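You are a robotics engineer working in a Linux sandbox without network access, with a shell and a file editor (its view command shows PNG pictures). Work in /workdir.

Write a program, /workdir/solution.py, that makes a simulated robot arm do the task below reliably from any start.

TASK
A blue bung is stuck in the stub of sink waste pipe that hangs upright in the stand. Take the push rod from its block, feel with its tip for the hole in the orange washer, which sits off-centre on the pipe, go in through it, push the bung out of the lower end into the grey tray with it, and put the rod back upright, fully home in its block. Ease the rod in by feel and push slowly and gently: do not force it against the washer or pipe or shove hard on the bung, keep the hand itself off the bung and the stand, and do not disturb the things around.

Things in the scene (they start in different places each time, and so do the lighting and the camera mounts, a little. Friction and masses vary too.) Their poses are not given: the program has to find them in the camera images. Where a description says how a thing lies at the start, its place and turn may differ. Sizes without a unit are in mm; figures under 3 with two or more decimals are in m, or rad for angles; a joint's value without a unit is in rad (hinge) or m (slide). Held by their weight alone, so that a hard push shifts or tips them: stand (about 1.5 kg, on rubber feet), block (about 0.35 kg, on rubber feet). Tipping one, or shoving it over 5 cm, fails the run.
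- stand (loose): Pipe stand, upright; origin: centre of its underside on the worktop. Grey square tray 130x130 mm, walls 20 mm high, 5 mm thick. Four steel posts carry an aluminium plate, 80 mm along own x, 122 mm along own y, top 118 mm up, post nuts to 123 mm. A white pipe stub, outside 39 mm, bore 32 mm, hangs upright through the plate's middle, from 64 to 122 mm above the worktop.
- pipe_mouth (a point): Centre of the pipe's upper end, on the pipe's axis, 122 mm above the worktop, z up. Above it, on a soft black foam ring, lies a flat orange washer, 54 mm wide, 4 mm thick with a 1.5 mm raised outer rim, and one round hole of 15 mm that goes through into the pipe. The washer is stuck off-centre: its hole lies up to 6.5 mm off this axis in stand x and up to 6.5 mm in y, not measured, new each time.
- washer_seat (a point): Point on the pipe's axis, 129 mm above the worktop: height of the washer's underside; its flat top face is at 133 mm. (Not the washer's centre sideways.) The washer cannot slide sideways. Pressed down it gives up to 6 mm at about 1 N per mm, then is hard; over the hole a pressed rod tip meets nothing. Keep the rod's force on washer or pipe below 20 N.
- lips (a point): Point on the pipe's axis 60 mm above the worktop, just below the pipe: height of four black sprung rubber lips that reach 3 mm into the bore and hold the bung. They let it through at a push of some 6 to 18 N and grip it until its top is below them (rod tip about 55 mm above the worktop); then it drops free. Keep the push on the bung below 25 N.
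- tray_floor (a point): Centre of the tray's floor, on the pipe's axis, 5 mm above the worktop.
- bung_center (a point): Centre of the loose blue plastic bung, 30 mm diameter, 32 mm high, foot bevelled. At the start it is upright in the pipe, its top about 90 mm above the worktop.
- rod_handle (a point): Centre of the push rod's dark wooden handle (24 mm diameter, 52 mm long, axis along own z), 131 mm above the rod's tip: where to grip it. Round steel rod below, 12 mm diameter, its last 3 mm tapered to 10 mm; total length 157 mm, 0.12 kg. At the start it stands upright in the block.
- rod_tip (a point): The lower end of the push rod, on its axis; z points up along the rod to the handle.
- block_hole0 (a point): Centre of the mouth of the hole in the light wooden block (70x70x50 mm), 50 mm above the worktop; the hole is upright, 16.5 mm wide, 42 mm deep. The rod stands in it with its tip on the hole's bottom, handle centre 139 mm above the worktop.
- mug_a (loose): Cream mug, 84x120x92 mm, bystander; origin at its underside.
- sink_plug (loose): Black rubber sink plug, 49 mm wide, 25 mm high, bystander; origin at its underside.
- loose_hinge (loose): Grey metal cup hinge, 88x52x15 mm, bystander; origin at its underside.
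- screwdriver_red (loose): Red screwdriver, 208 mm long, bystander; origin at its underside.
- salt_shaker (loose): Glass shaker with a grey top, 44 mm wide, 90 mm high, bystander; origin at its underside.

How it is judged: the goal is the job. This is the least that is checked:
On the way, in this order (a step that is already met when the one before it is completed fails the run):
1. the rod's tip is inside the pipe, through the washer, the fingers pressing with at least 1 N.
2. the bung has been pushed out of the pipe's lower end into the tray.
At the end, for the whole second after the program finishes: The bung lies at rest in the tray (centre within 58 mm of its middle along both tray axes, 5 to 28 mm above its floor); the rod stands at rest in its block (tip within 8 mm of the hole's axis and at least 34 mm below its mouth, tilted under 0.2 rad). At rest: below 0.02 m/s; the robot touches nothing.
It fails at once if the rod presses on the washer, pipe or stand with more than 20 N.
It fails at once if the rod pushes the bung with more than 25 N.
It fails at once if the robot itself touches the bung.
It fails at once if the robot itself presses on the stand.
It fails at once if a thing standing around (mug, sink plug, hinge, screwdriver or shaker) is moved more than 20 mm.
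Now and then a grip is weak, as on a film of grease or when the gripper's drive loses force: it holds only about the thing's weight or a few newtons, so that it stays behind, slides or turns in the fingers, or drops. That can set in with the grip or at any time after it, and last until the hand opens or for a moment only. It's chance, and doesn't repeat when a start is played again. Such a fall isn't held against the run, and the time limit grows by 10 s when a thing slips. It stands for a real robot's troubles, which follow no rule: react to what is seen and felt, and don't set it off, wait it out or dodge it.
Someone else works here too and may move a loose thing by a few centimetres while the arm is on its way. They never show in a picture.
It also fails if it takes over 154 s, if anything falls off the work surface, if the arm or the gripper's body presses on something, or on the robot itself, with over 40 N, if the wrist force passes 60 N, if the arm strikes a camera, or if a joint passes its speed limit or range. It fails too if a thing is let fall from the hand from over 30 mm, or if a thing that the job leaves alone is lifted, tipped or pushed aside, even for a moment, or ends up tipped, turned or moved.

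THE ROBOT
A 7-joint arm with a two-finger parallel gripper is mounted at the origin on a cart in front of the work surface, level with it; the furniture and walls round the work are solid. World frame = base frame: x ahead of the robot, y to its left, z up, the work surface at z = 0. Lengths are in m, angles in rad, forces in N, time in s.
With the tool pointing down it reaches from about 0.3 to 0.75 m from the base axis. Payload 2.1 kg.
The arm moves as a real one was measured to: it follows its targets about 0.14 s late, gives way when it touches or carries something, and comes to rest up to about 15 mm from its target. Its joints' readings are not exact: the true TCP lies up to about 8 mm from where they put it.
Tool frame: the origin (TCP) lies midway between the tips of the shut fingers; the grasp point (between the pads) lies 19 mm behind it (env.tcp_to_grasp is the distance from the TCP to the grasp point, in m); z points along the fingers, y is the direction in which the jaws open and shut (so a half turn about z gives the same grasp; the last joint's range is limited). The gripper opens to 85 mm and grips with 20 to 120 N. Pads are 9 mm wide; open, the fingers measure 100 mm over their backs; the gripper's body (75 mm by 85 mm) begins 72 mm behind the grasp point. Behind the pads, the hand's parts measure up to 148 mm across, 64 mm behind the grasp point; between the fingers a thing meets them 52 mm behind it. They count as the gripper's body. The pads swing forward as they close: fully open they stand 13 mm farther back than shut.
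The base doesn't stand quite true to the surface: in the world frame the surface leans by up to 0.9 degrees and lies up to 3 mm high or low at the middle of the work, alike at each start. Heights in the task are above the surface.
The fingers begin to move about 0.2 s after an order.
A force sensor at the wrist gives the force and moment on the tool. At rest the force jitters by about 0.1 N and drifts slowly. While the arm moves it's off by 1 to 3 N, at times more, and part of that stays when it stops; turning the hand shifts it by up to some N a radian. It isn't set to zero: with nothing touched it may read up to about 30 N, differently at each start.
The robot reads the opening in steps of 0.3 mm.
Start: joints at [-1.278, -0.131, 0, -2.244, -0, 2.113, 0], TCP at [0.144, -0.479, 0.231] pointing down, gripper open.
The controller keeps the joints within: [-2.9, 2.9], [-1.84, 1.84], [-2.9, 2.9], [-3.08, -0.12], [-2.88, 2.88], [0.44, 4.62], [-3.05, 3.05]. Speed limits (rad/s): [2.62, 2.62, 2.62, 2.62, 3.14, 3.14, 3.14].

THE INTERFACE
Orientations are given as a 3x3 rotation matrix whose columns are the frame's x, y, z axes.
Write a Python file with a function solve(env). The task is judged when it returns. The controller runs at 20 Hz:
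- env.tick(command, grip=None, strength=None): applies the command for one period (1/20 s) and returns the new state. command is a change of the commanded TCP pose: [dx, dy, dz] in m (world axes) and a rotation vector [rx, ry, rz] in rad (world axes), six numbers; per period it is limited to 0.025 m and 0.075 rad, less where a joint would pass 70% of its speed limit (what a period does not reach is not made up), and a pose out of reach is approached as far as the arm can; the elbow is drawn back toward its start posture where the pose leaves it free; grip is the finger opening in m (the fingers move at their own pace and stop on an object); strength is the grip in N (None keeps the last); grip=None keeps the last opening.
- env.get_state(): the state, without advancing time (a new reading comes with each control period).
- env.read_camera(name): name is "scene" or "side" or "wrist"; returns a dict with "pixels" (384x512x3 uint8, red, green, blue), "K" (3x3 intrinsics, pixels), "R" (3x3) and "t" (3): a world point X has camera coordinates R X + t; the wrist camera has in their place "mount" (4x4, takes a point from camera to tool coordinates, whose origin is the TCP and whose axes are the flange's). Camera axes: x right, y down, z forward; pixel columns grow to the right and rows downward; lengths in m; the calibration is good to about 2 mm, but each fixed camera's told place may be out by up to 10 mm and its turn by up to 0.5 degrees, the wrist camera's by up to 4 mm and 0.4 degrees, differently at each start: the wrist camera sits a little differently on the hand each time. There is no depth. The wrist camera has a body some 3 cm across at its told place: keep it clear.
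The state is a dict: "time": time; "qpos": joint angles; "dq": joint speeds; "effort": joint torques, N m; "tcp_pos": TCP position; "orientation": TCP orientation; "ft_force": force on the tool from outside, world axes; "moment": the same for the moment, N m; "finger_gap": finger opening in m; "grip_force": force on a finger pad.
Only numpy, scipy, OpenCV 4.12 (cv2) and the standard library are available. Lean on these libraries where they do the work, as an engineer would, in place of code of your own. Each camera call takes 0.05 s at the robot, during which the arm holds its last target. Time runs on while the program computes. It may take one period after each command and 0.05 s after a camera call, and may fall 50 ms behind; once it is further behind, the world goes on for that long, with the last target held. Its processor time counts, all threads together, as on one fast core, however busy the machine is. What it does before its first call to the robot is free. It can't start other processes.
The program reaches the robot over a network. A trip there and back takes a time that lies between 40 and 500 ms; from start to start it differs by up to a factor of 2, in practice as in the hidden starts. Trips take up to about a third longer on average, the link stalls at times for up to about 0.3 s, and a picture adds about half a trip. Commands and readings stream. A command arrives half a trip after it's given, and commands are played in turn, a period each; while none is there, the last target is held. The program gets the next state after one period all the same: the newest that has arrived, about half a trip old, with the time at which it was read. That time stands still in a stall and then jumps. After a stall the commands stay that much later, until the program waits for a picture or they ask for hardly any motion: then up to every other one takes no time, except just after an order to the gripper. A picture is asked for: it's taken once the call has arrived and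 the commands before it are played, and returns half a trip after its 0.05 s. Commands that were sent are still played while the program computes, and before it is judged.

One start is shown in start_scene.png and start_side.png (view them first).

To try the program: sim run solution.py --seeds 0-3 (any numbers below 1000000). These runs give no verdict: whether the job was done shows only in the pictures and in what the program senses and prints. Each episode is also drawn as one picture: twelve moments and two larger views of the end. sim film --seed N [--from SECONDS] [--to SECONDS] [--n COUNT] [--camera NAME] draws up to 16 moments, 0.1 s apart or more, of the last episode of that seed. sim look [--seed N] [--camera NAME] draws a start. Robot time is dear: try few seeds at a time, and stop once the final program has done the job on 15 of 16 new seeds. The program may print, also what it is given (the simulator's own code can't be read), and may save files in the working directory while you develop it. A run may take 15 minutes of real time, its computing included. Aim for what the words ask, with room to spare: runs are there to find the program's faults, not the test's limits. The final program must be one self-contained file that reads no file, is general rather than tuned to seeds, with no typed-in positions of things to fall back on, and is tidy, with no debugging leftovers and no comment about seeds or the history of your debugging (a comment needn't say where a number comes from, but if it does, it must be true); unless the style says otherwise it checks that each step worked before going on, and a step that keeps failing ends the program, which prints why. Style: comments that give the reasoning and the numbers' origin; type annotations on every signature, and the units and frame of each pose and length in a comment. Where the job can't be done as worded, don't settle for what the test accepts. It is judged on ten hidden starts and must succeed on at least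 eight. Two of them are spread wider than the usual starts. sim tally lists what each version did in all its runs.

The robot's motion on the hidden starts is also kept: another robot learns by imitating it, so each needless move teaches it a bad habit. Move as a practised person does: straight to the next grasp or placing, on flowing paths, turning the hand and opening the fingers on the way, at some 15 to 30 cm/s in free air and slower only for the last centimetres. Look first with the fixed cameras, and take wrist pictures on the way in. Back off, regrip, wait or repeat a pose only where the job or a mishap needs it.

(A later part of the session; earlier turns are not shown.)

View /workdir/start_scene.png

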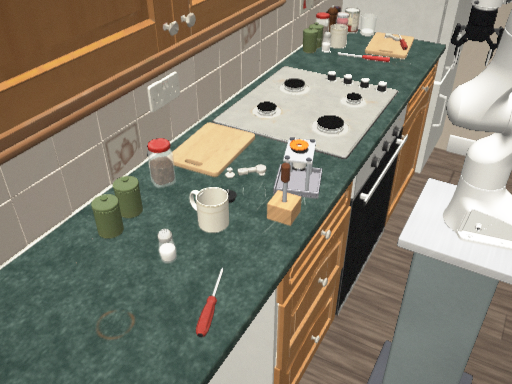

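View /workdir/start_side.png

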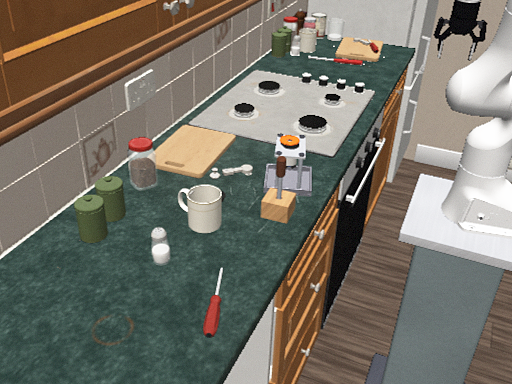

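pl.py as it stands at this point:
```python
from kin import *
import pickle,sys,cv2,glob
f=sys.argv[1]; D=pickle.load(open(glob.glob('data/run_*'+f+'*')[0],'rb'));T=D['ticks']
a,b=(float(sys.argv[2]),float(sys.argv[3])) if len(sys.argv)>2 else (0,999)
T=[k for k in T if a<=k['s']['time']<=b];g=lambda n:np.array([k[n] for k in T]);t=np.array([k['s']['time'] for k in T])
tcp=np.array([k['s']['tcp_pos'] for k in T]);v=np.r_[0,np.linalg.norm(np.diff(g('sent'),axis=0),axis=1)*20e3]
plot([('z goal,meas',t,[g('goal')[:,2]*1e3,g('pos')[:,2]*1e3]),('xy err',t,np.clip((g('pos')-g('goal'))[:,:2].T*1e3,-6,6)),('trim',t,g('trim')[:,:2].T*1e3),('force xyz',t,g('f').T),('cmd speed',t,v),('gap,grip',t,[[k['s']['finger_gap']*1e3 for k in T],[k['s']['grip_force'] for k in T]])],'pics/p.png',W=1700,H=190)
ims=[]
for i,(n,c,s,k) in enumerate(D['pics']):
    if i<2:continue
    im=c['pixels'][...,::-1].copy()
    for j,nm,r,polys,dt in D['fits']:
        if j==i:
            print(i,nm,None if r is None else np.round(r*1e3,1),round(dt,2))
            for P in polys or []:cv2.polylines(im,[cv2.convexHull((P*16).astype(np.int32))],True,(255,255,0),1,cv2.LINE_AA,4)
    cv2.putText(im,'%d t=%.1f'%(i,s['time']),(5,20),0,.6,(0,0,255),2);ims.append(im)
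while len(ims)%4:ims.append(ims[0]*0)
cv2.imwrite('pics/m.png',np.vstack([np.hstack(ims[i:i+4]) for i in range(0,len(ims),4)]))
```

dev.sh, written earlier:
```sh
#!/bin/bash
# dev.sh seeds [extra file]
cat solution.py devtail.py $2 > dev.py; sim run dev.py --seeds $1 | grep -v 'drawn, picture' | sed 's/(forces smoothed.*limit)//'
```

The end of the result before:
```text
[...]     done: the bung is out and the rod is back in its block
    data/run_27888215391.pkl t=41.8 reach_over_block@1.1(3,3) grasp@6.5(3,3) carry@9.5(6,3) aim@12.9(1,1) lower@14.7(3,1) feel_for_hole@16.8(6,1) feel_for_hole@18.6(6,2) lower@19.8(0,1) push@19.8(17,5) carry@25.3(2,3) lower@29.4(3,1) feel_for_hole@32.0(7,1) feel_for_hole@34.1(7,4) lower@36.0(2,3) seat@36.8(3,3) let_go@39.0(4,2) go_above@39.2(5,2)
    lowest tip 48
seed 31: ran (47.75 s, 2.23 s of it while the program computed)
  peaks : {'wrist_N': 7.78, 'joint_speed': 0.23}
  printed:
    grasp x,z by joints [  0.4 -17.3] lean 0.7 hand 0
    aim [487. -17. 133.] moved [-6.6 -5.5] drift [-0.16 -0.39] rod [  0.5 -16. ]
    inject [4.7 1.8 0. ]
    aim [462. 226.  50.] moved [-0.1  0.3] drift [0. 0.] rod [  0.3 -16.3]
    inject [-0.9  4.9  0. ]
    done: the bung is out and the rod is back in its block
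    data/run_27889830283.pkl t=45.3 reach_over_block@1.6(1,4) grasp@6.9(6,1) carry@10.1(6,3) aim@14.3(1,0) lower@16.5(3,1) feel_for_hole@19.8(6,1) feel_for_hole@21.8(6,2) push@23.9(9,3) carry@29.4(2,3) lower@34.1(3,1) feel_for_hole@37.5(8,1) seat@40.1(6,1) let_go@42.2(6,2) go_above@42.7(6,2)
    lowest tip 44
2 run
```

```bash
cd /workdir && cat > f_slip.py <<'E'

_S=dict(on=False,done=set(),job=None)
_i=Job.__init__
def _i2(self,env):_i(self,env);_S['job']=self
Job.__init__=_i2
def HOOK(g,s):
    j=_S['job'];T=_LOG['ticks']
    if T and not _S['on']:
        d=j.washer[2]-j.arm.goal[2]
        if 'A' in MODES and 'A' not in _S['done'] and T[-1]['tag']=='push' and d>.05:_S['on']=True;_S['done'].add('A');print('INJECT A',T[-1]['s']['time'])
        if 'B' in MODES and 'B' not in _S['done'] and T[-1]['tag']=='carry' and j.bung_out and d<.075:_S['on']=True;_S['done'].add('B');print('INJECT B',T[-1]['s']['time'])
    if _S['on'] and g>.03:_S['on']=False
    return (max(g,.0245),s) if _S['on'] else (g,s)
E
(cat f_slip.py; echo "MODES='A'") > f_a.py; (cat f_slip.py; echo "MODES='B'") > f_b.py; ./dev.sh 32 f_a.py; ./dev.sh 33 f_b.py; ./dev.sh 34 f_lean.py
```

```text
seed 32: ran (56.23 s, 3.17 s of it while the program computed)
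  peaks : {'wrist_N': 16.53, 'joint_speed': 0.21}
  printed:
    grasp x,z by joints [  0.5 -17.1] lean 0.4 hand 0
    aim [458. 131. 133.] moved [0.6 3. ] drift [0. 0.] rod [  0.6 -16.2]
    INJECT A 19.4417
    the rod's tip has slipped 15 mm in the hand
    the rod slides in the fingers; taking a new grip
    grasp x,z by joints [  1.3 -17.4] lean 1.6 hand 0
    the rod's tip has slipped 15 mm in the hand
    the rod slides in the fingers; taking a new grip
    grasp x,z by joints [  1.8 -17.4] lean 1.8 hand 0
    aim [411. 294.  51.] moved [-0.1  0.2] drift [0. 0.] rod [  1.8 -17.3]
    done: the bung is out and the rod is back in its block
    data/run_28043075194.pkl t=53.8 reach_over_block@1.7(2,3) grasp@7.2(2,2) carry@10.4(7,2) lower@14.2(1,1) push@17.6(5,1) let_go@21.9(2,0) go_above@22.3(2,1) grasp@25.1(2,1) push@28.4(4,1) let_go@31.4(2,1) go_above@31.9(3,1) grasp@34.7(3,1) push@37.8(17,5) carry@41.5(1,3) lower@45.9(1,1) seat@49.0(7,1) let_go@50.8(6,2) go_above@51.2(6,2)
    weak (20.4, 0) (29.8, 24) 0
    lowest tip 46
1 run
seed 33: ran (38.45 s, 1.6 s of it while the program computed)
  peaks : {'wrist_N': 8.57, 'joint_speed': 0.21}
  printed:
    grasp x,z by joints [  0.9 -16.4] lean 0.5 hand 0
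    aim [477.  62. 132.] moved [-0.8  1.2] drift [0. 0.] rod [  1.1 -15.2]
    INJECT B 22.75
    the grip has faded with the tip still in the hole; standing the rod down
    the hold on the rod is lost
    stopped: the rod has fallen over
    data/run_28106388536.pkl t=36.0 reach_over_block@1.6(2,3) grasp@6.9(4,2) carry@10.2(3,3) lower@14.1(1,1) push@17.4(10,3) carry@22.4(3,4) let_go@28.7(2,2) go_above@29.2(3,2) go_above@32.3(3,3)
    weak (23.6, 0) (28.6, 0) 0
    lowest tip 46
1 run
seed 34: ran (61.86 s, 2.48 s of it while the program computed)
  peaks : {'wrist_N': 7.7, 'joint_speed': 0.45}
  printed:
    grasp x,z by joints [ -0.2 -19.9] lean 0.9 hand 20
    the grip has faded with the tip still in the hole; standing the rod down
    the hold on the rod is lost
    grasp x,z by joints [  1.8 -17.9] lean 1.9 hand 20
    the grip has faded with the tip still in the hole; standing the rod down
    the hold on the rod is lost
    grasp x,z by joints [ -0.2 -20.6] lean 6.9 hand 20
    aim [488.  26. 134.] moved [ 0.1 33.4] drift [0.67 1.62] rod [  0.6 -19.4]
    aim [467. 410.  53.] moved [ 1.4 -0.5] drift [0. 0.] rod [  0.5 -19.7]
    done: the bung is out and the rod is back in its block
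    data/run_28240122876.pkl t=59.5 reach_over_block@1.7(2,5) grasp@7.5(3,1) carry@10.6(5,1) let_go@11.6(1,1) go_above@12.0(3,1) grasp@14.6(2,1) carry@17.9(2,1) let_go@18.7(0,1) go_above@19.2(1,1) grasp@22.0(1,1) carry@25.3(1,3) aim@30.0(0,1) lower@32.3(3,1) feel_for_hole@35.2(6,1) feel_for_hole@37.4(7,2) push@39.7(9,3) carry@45.2(2,3) lower@50.5(1,1) seat@54.2(4,1) let_go@56.2(3,1) go_above@56.6(4,2)
    weak (10.8, 18) (18.7, 8) 4
    lowest tip 46
1 run
```

```bash
cd /workdir && python3 pl.py 75194 16 42; cp pics/p.png pics/p1.png; cp pics/m.png pics/m1.png; python3 pl.py 88536 20 36
```

View /workdir/pics/p1.png

View /workdir/pics/m1.png

View /workdir/pics/p.png

View /workdir/pics/m.png

```text
2 measure_mount [-0.3 -0.1  2.5] 0.05
2 measure_block [ 410.8  294.    51.1 1284.7] 0.29
2 measure_standing_rod [410.3 293.5 141. ] 0.1
3 measure_held_rod [  0.6   0.1 -16.2 -14.9   1.5] 0.02
3 measure_washer [458.4 131.4 133.2] 0.02
4 measure_held_rod None 0.03
4 measure_held_rod [  1.9   0.3 -31.1 -13.6  16.1] 0.34
5 measure_standing_rod [459.9 133.4 217.3] 0.44
5 measure_washer [458.1 131.9 132.9] 0.02
6 measure_held_rod None 0.03
6 measure_held_rod [ -0.4   0.2 -31.9 -13.   -0.9] 0.33
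7 measure_standing_rod [459.3 134.3 218.3] 0.42
7 measure_washer [458.1 131.9 132.8] 0.02
8 measure_held_rod [  1.8   0.3 -17.3 -23.7  -3.2] 0.02
8 measure_block [ 410.8  294.2   50.7 1281.6] 0.38
9 measure_block [ 410.6  294.1   50.7 1280.6] 0.27
9 measure_standing_rod [409.7 291.7 140.6] 0.1
2 measure_mount [3.  0.5 0.1] 0.05
2 measure_block [404.6 245.   51.8 596.7] 0.27
2 measure_standing_rod [404.2 244.2 140.6] 0.1
3 measure_held_rod [  1.1   0.2 -15.2 -10.9  -0.6] 0.02
3 measure_washer [477.3  61.8 131.6] 0.02
4 measure_standing_rod None 0.43
5 measure_block [404.3 245.1  50.9 597.6] 0.39
5 measure_standing_rod None 0.11
```

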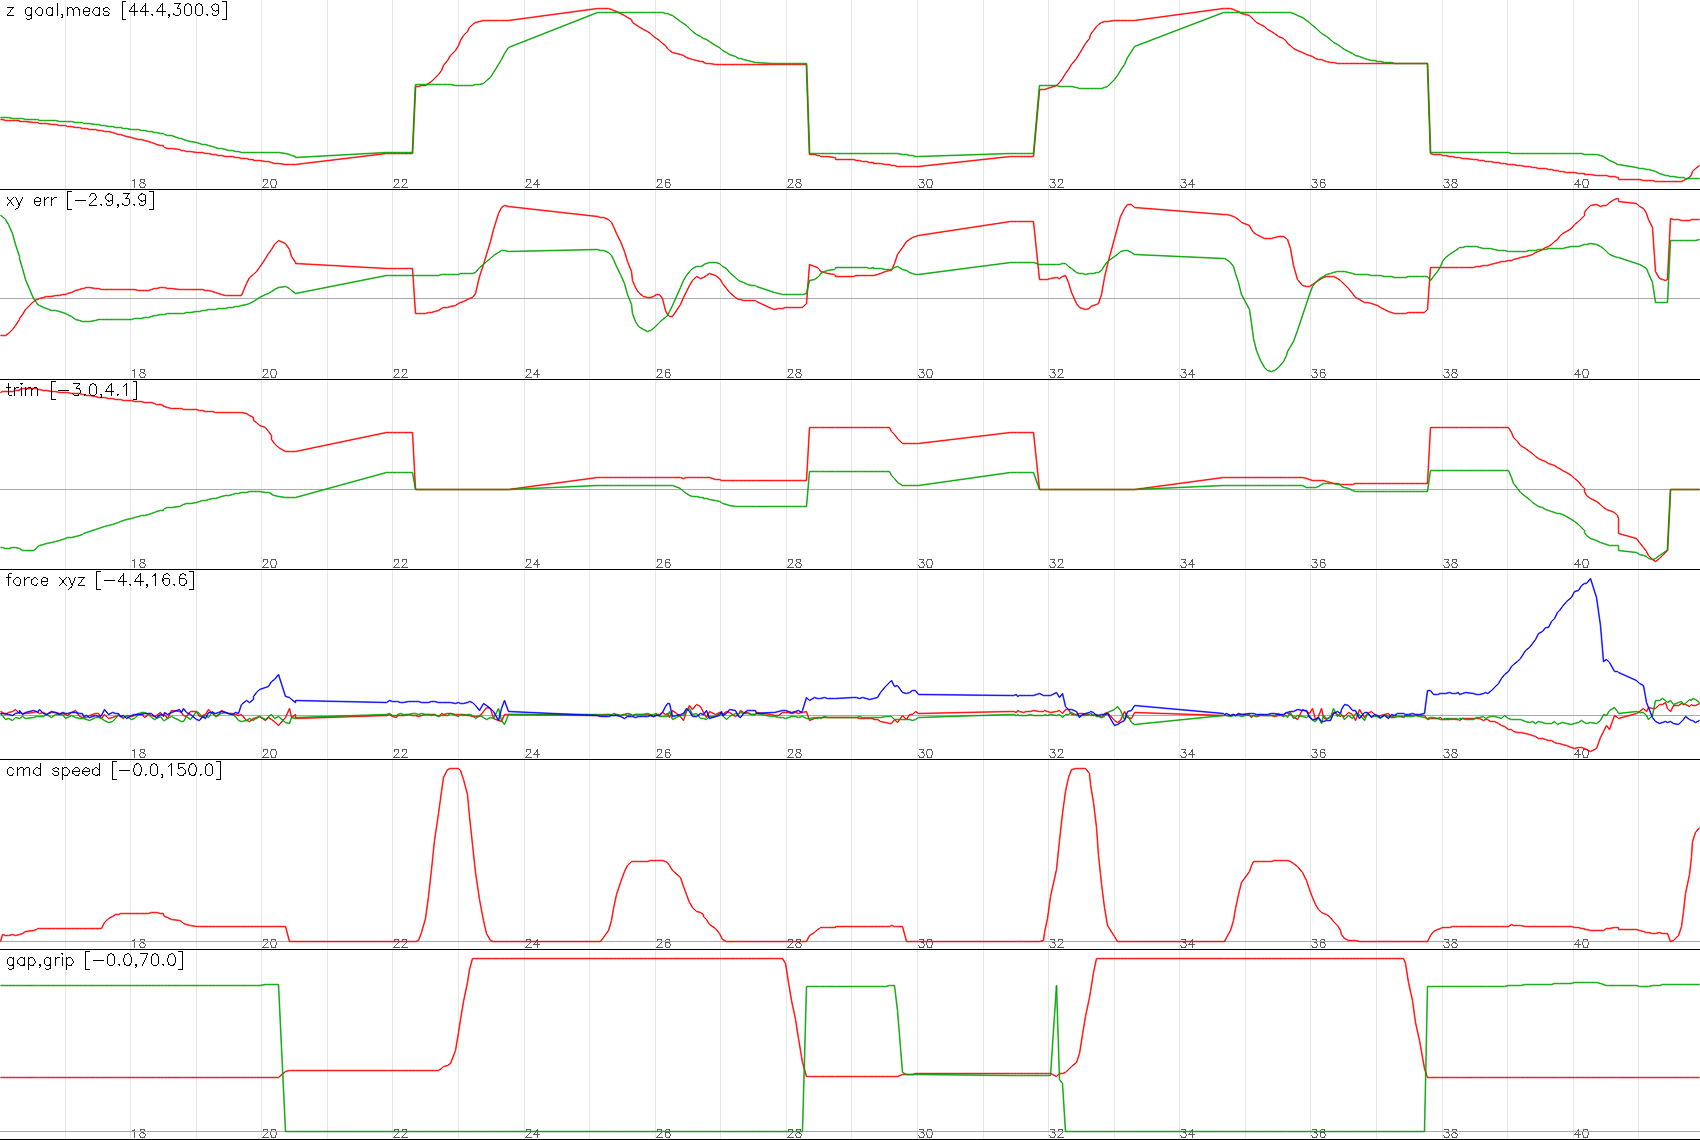

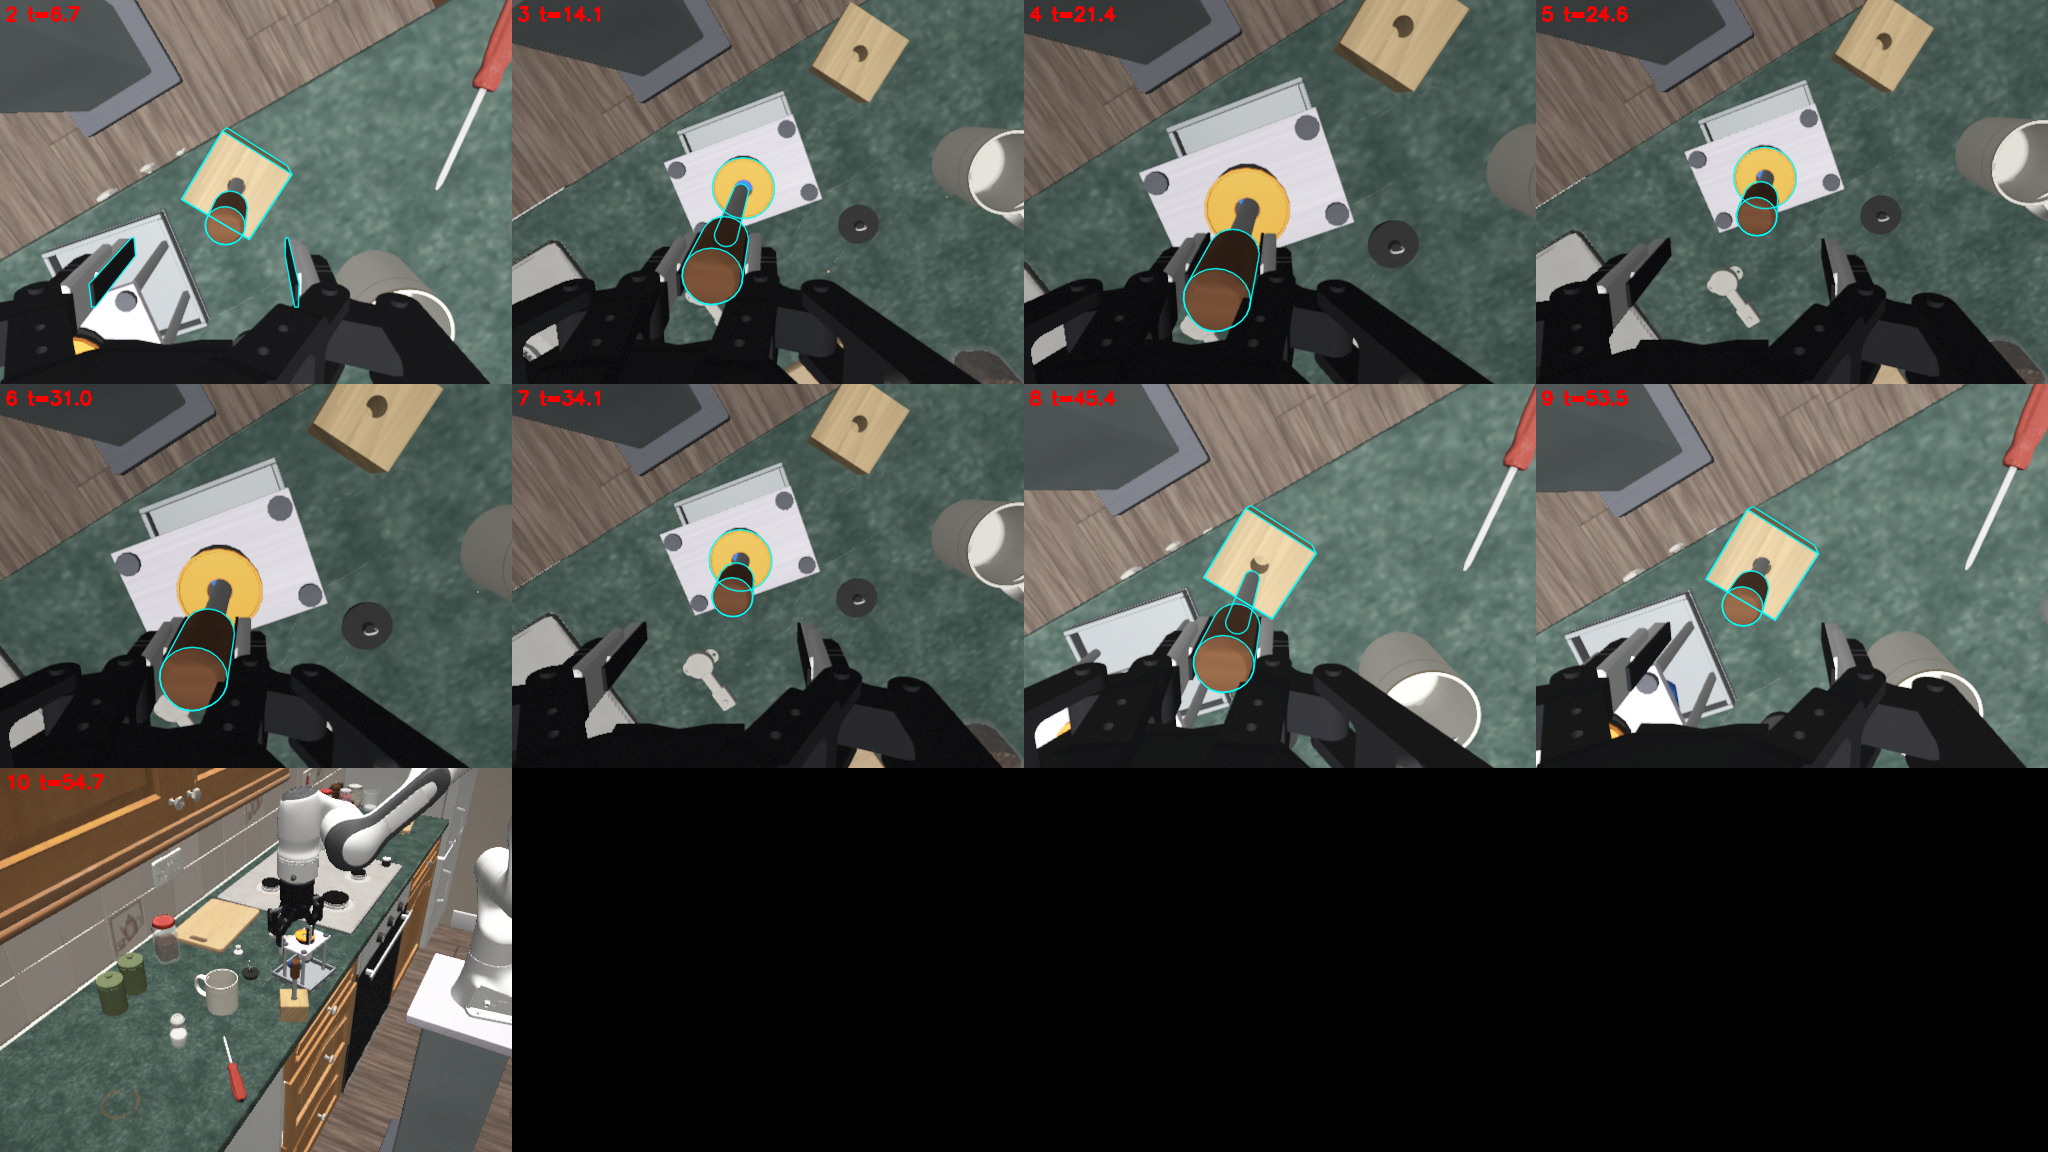

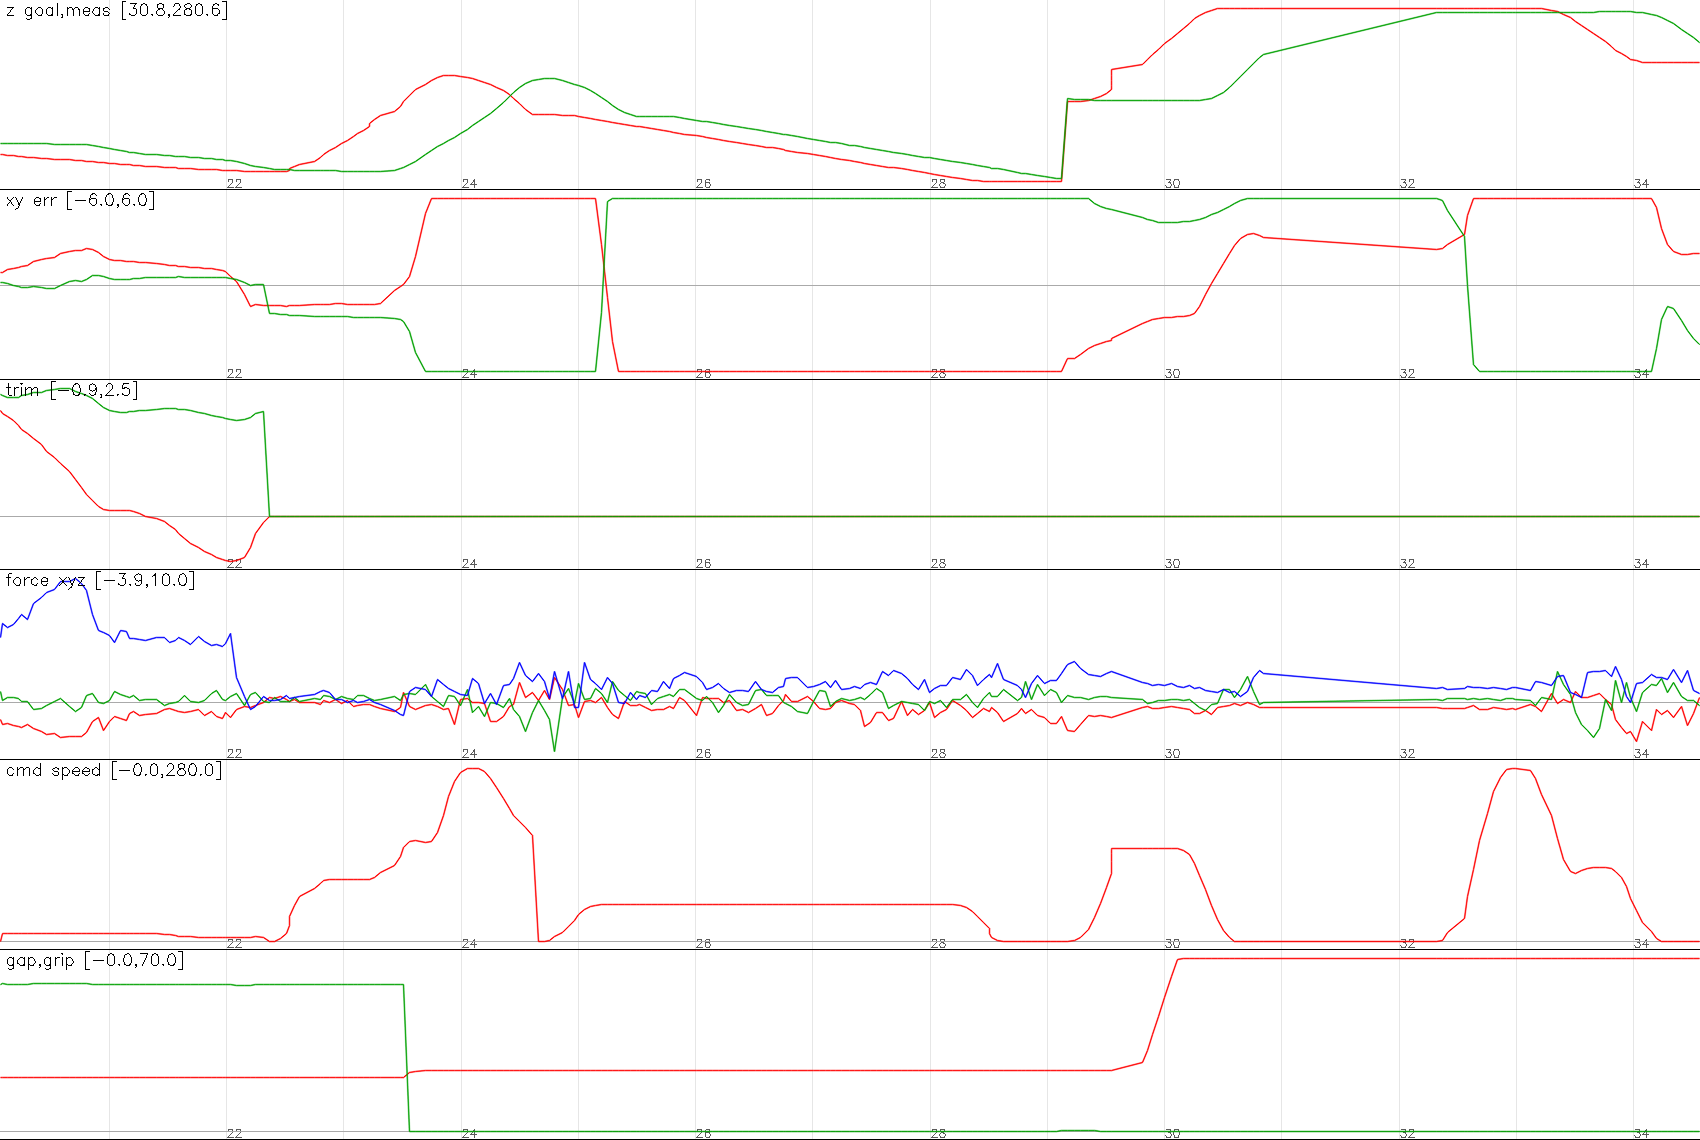

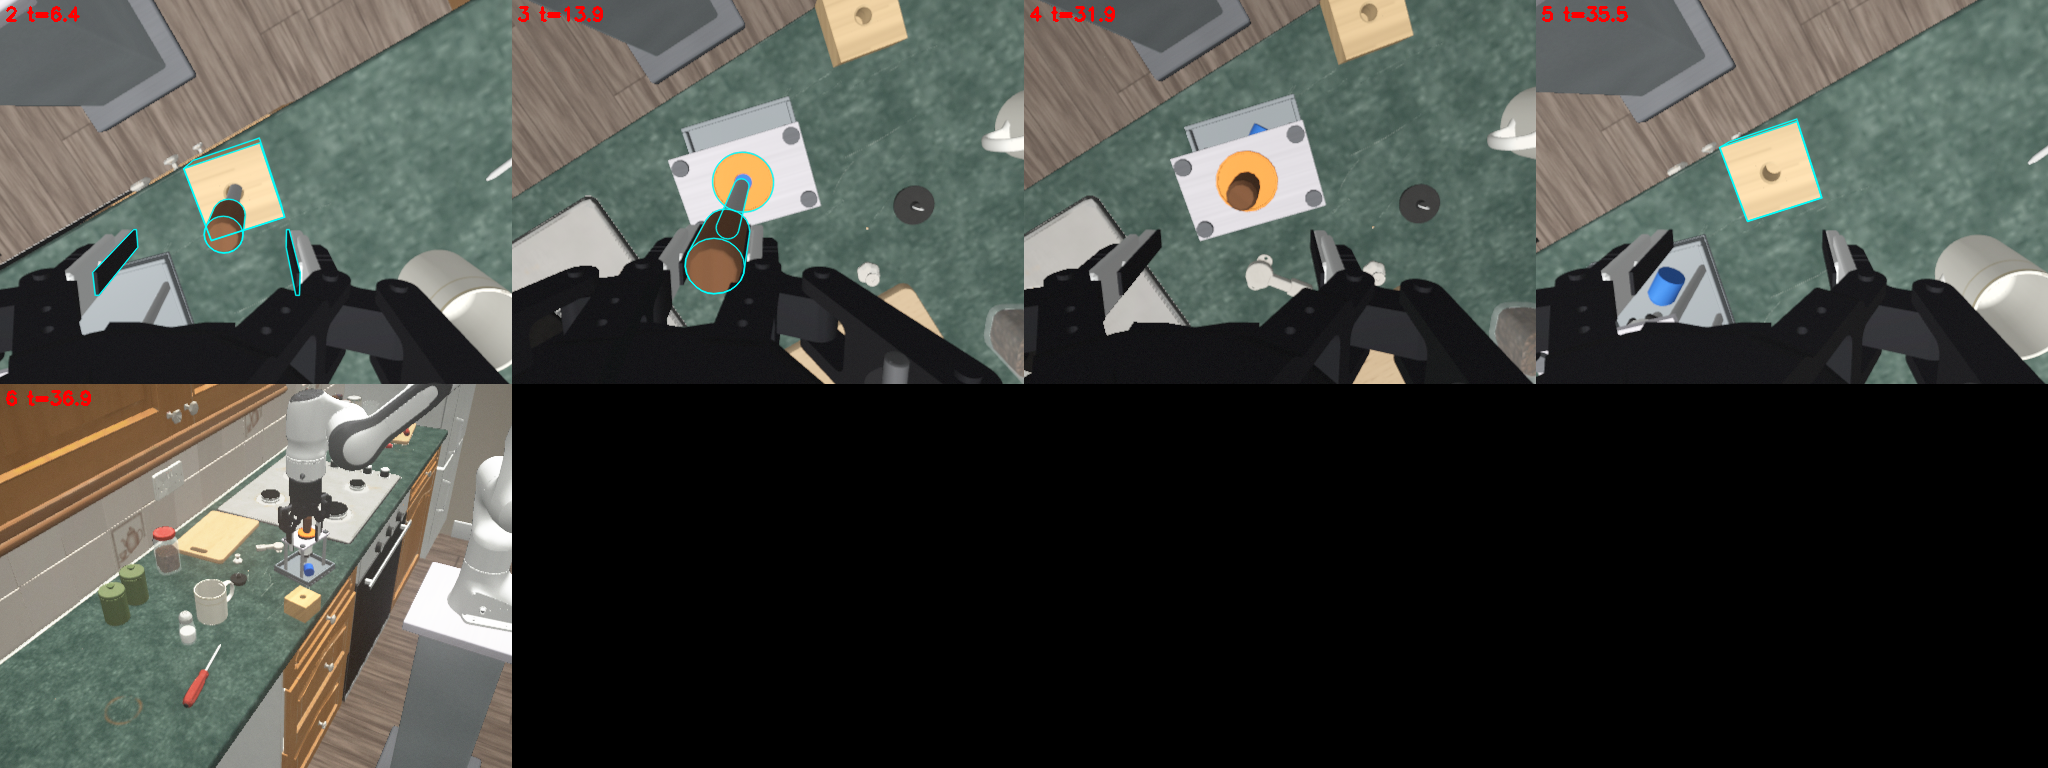

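```bash
cd /workdir && cat > t16.py <<'E'
import pickle,glob,numpy as np
n=0;tot=0
for f in sorted(glob.glob('data/run_*')):
    D=pickle.load(open(f,'rb'));T=D['ticks'];t0=None;on=None;o=[]
    for a,k in zip(T,T[1:]):
        s=k['s']
        if a['tag']=='grasp' and k['tag']!='grasp':
            t0=s['time'];n+=1;on=None
            if k['tag']=='let_go':o.append('at grasp %.0f'%a['s']['grip_force'])
        if t0 is None:continue
        if k['tag'] in('let_go','go_above'):
            if on:o.append(on+' until open')
            tot+=s['time']-t0;t0=None;continue
        if s['grip_force']<50 and not on:on='+%.1f %s F%.0f gap%.1f'%(s['time']-t0,k['tag'],np.median([x['s']['grip_force'] for x in T if 0<=x['s']['time']-s['time']<.4]),s['finger_gap']*1e3);t1=s['time']
        elif s['grip_force']>=50 and on:o.append(on+' for %.1f'%(s['time']-t1));on=None
    if o:print(f[-9:-4],o)
print(n,tot)
E
python3 t16.py; ls data/run_* | wc -l
```

```text
09711 ['+0.2 carry F4 gap23.3 until open', '+0.2 carry F16 gap22.8 for 9.4']
89844 ['+0.6 carry F8 gap22.3 for 0.6']
82014 ['+0.3 carry F37 gap22.5 for 10.1']
01950 ['+0.2 carry F4 gap22.8 until open']
17269 ['+0.1 carry F8 gap21.2 until open']
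28581 ['+0.3 carry F59 gap23.3 for 0.1']
75194 ['+10.0 push F0 gap24.4 until open', '+1.3 push F23 gap22.3 until open']
88536 ['+13.4 carry F0 gap24.1 until open']
22876 ['+0.2 carry F4 gap23.3 until open', '+0.2 carry F8 gap23.1 until open']
45 838.5500999999998
39
```

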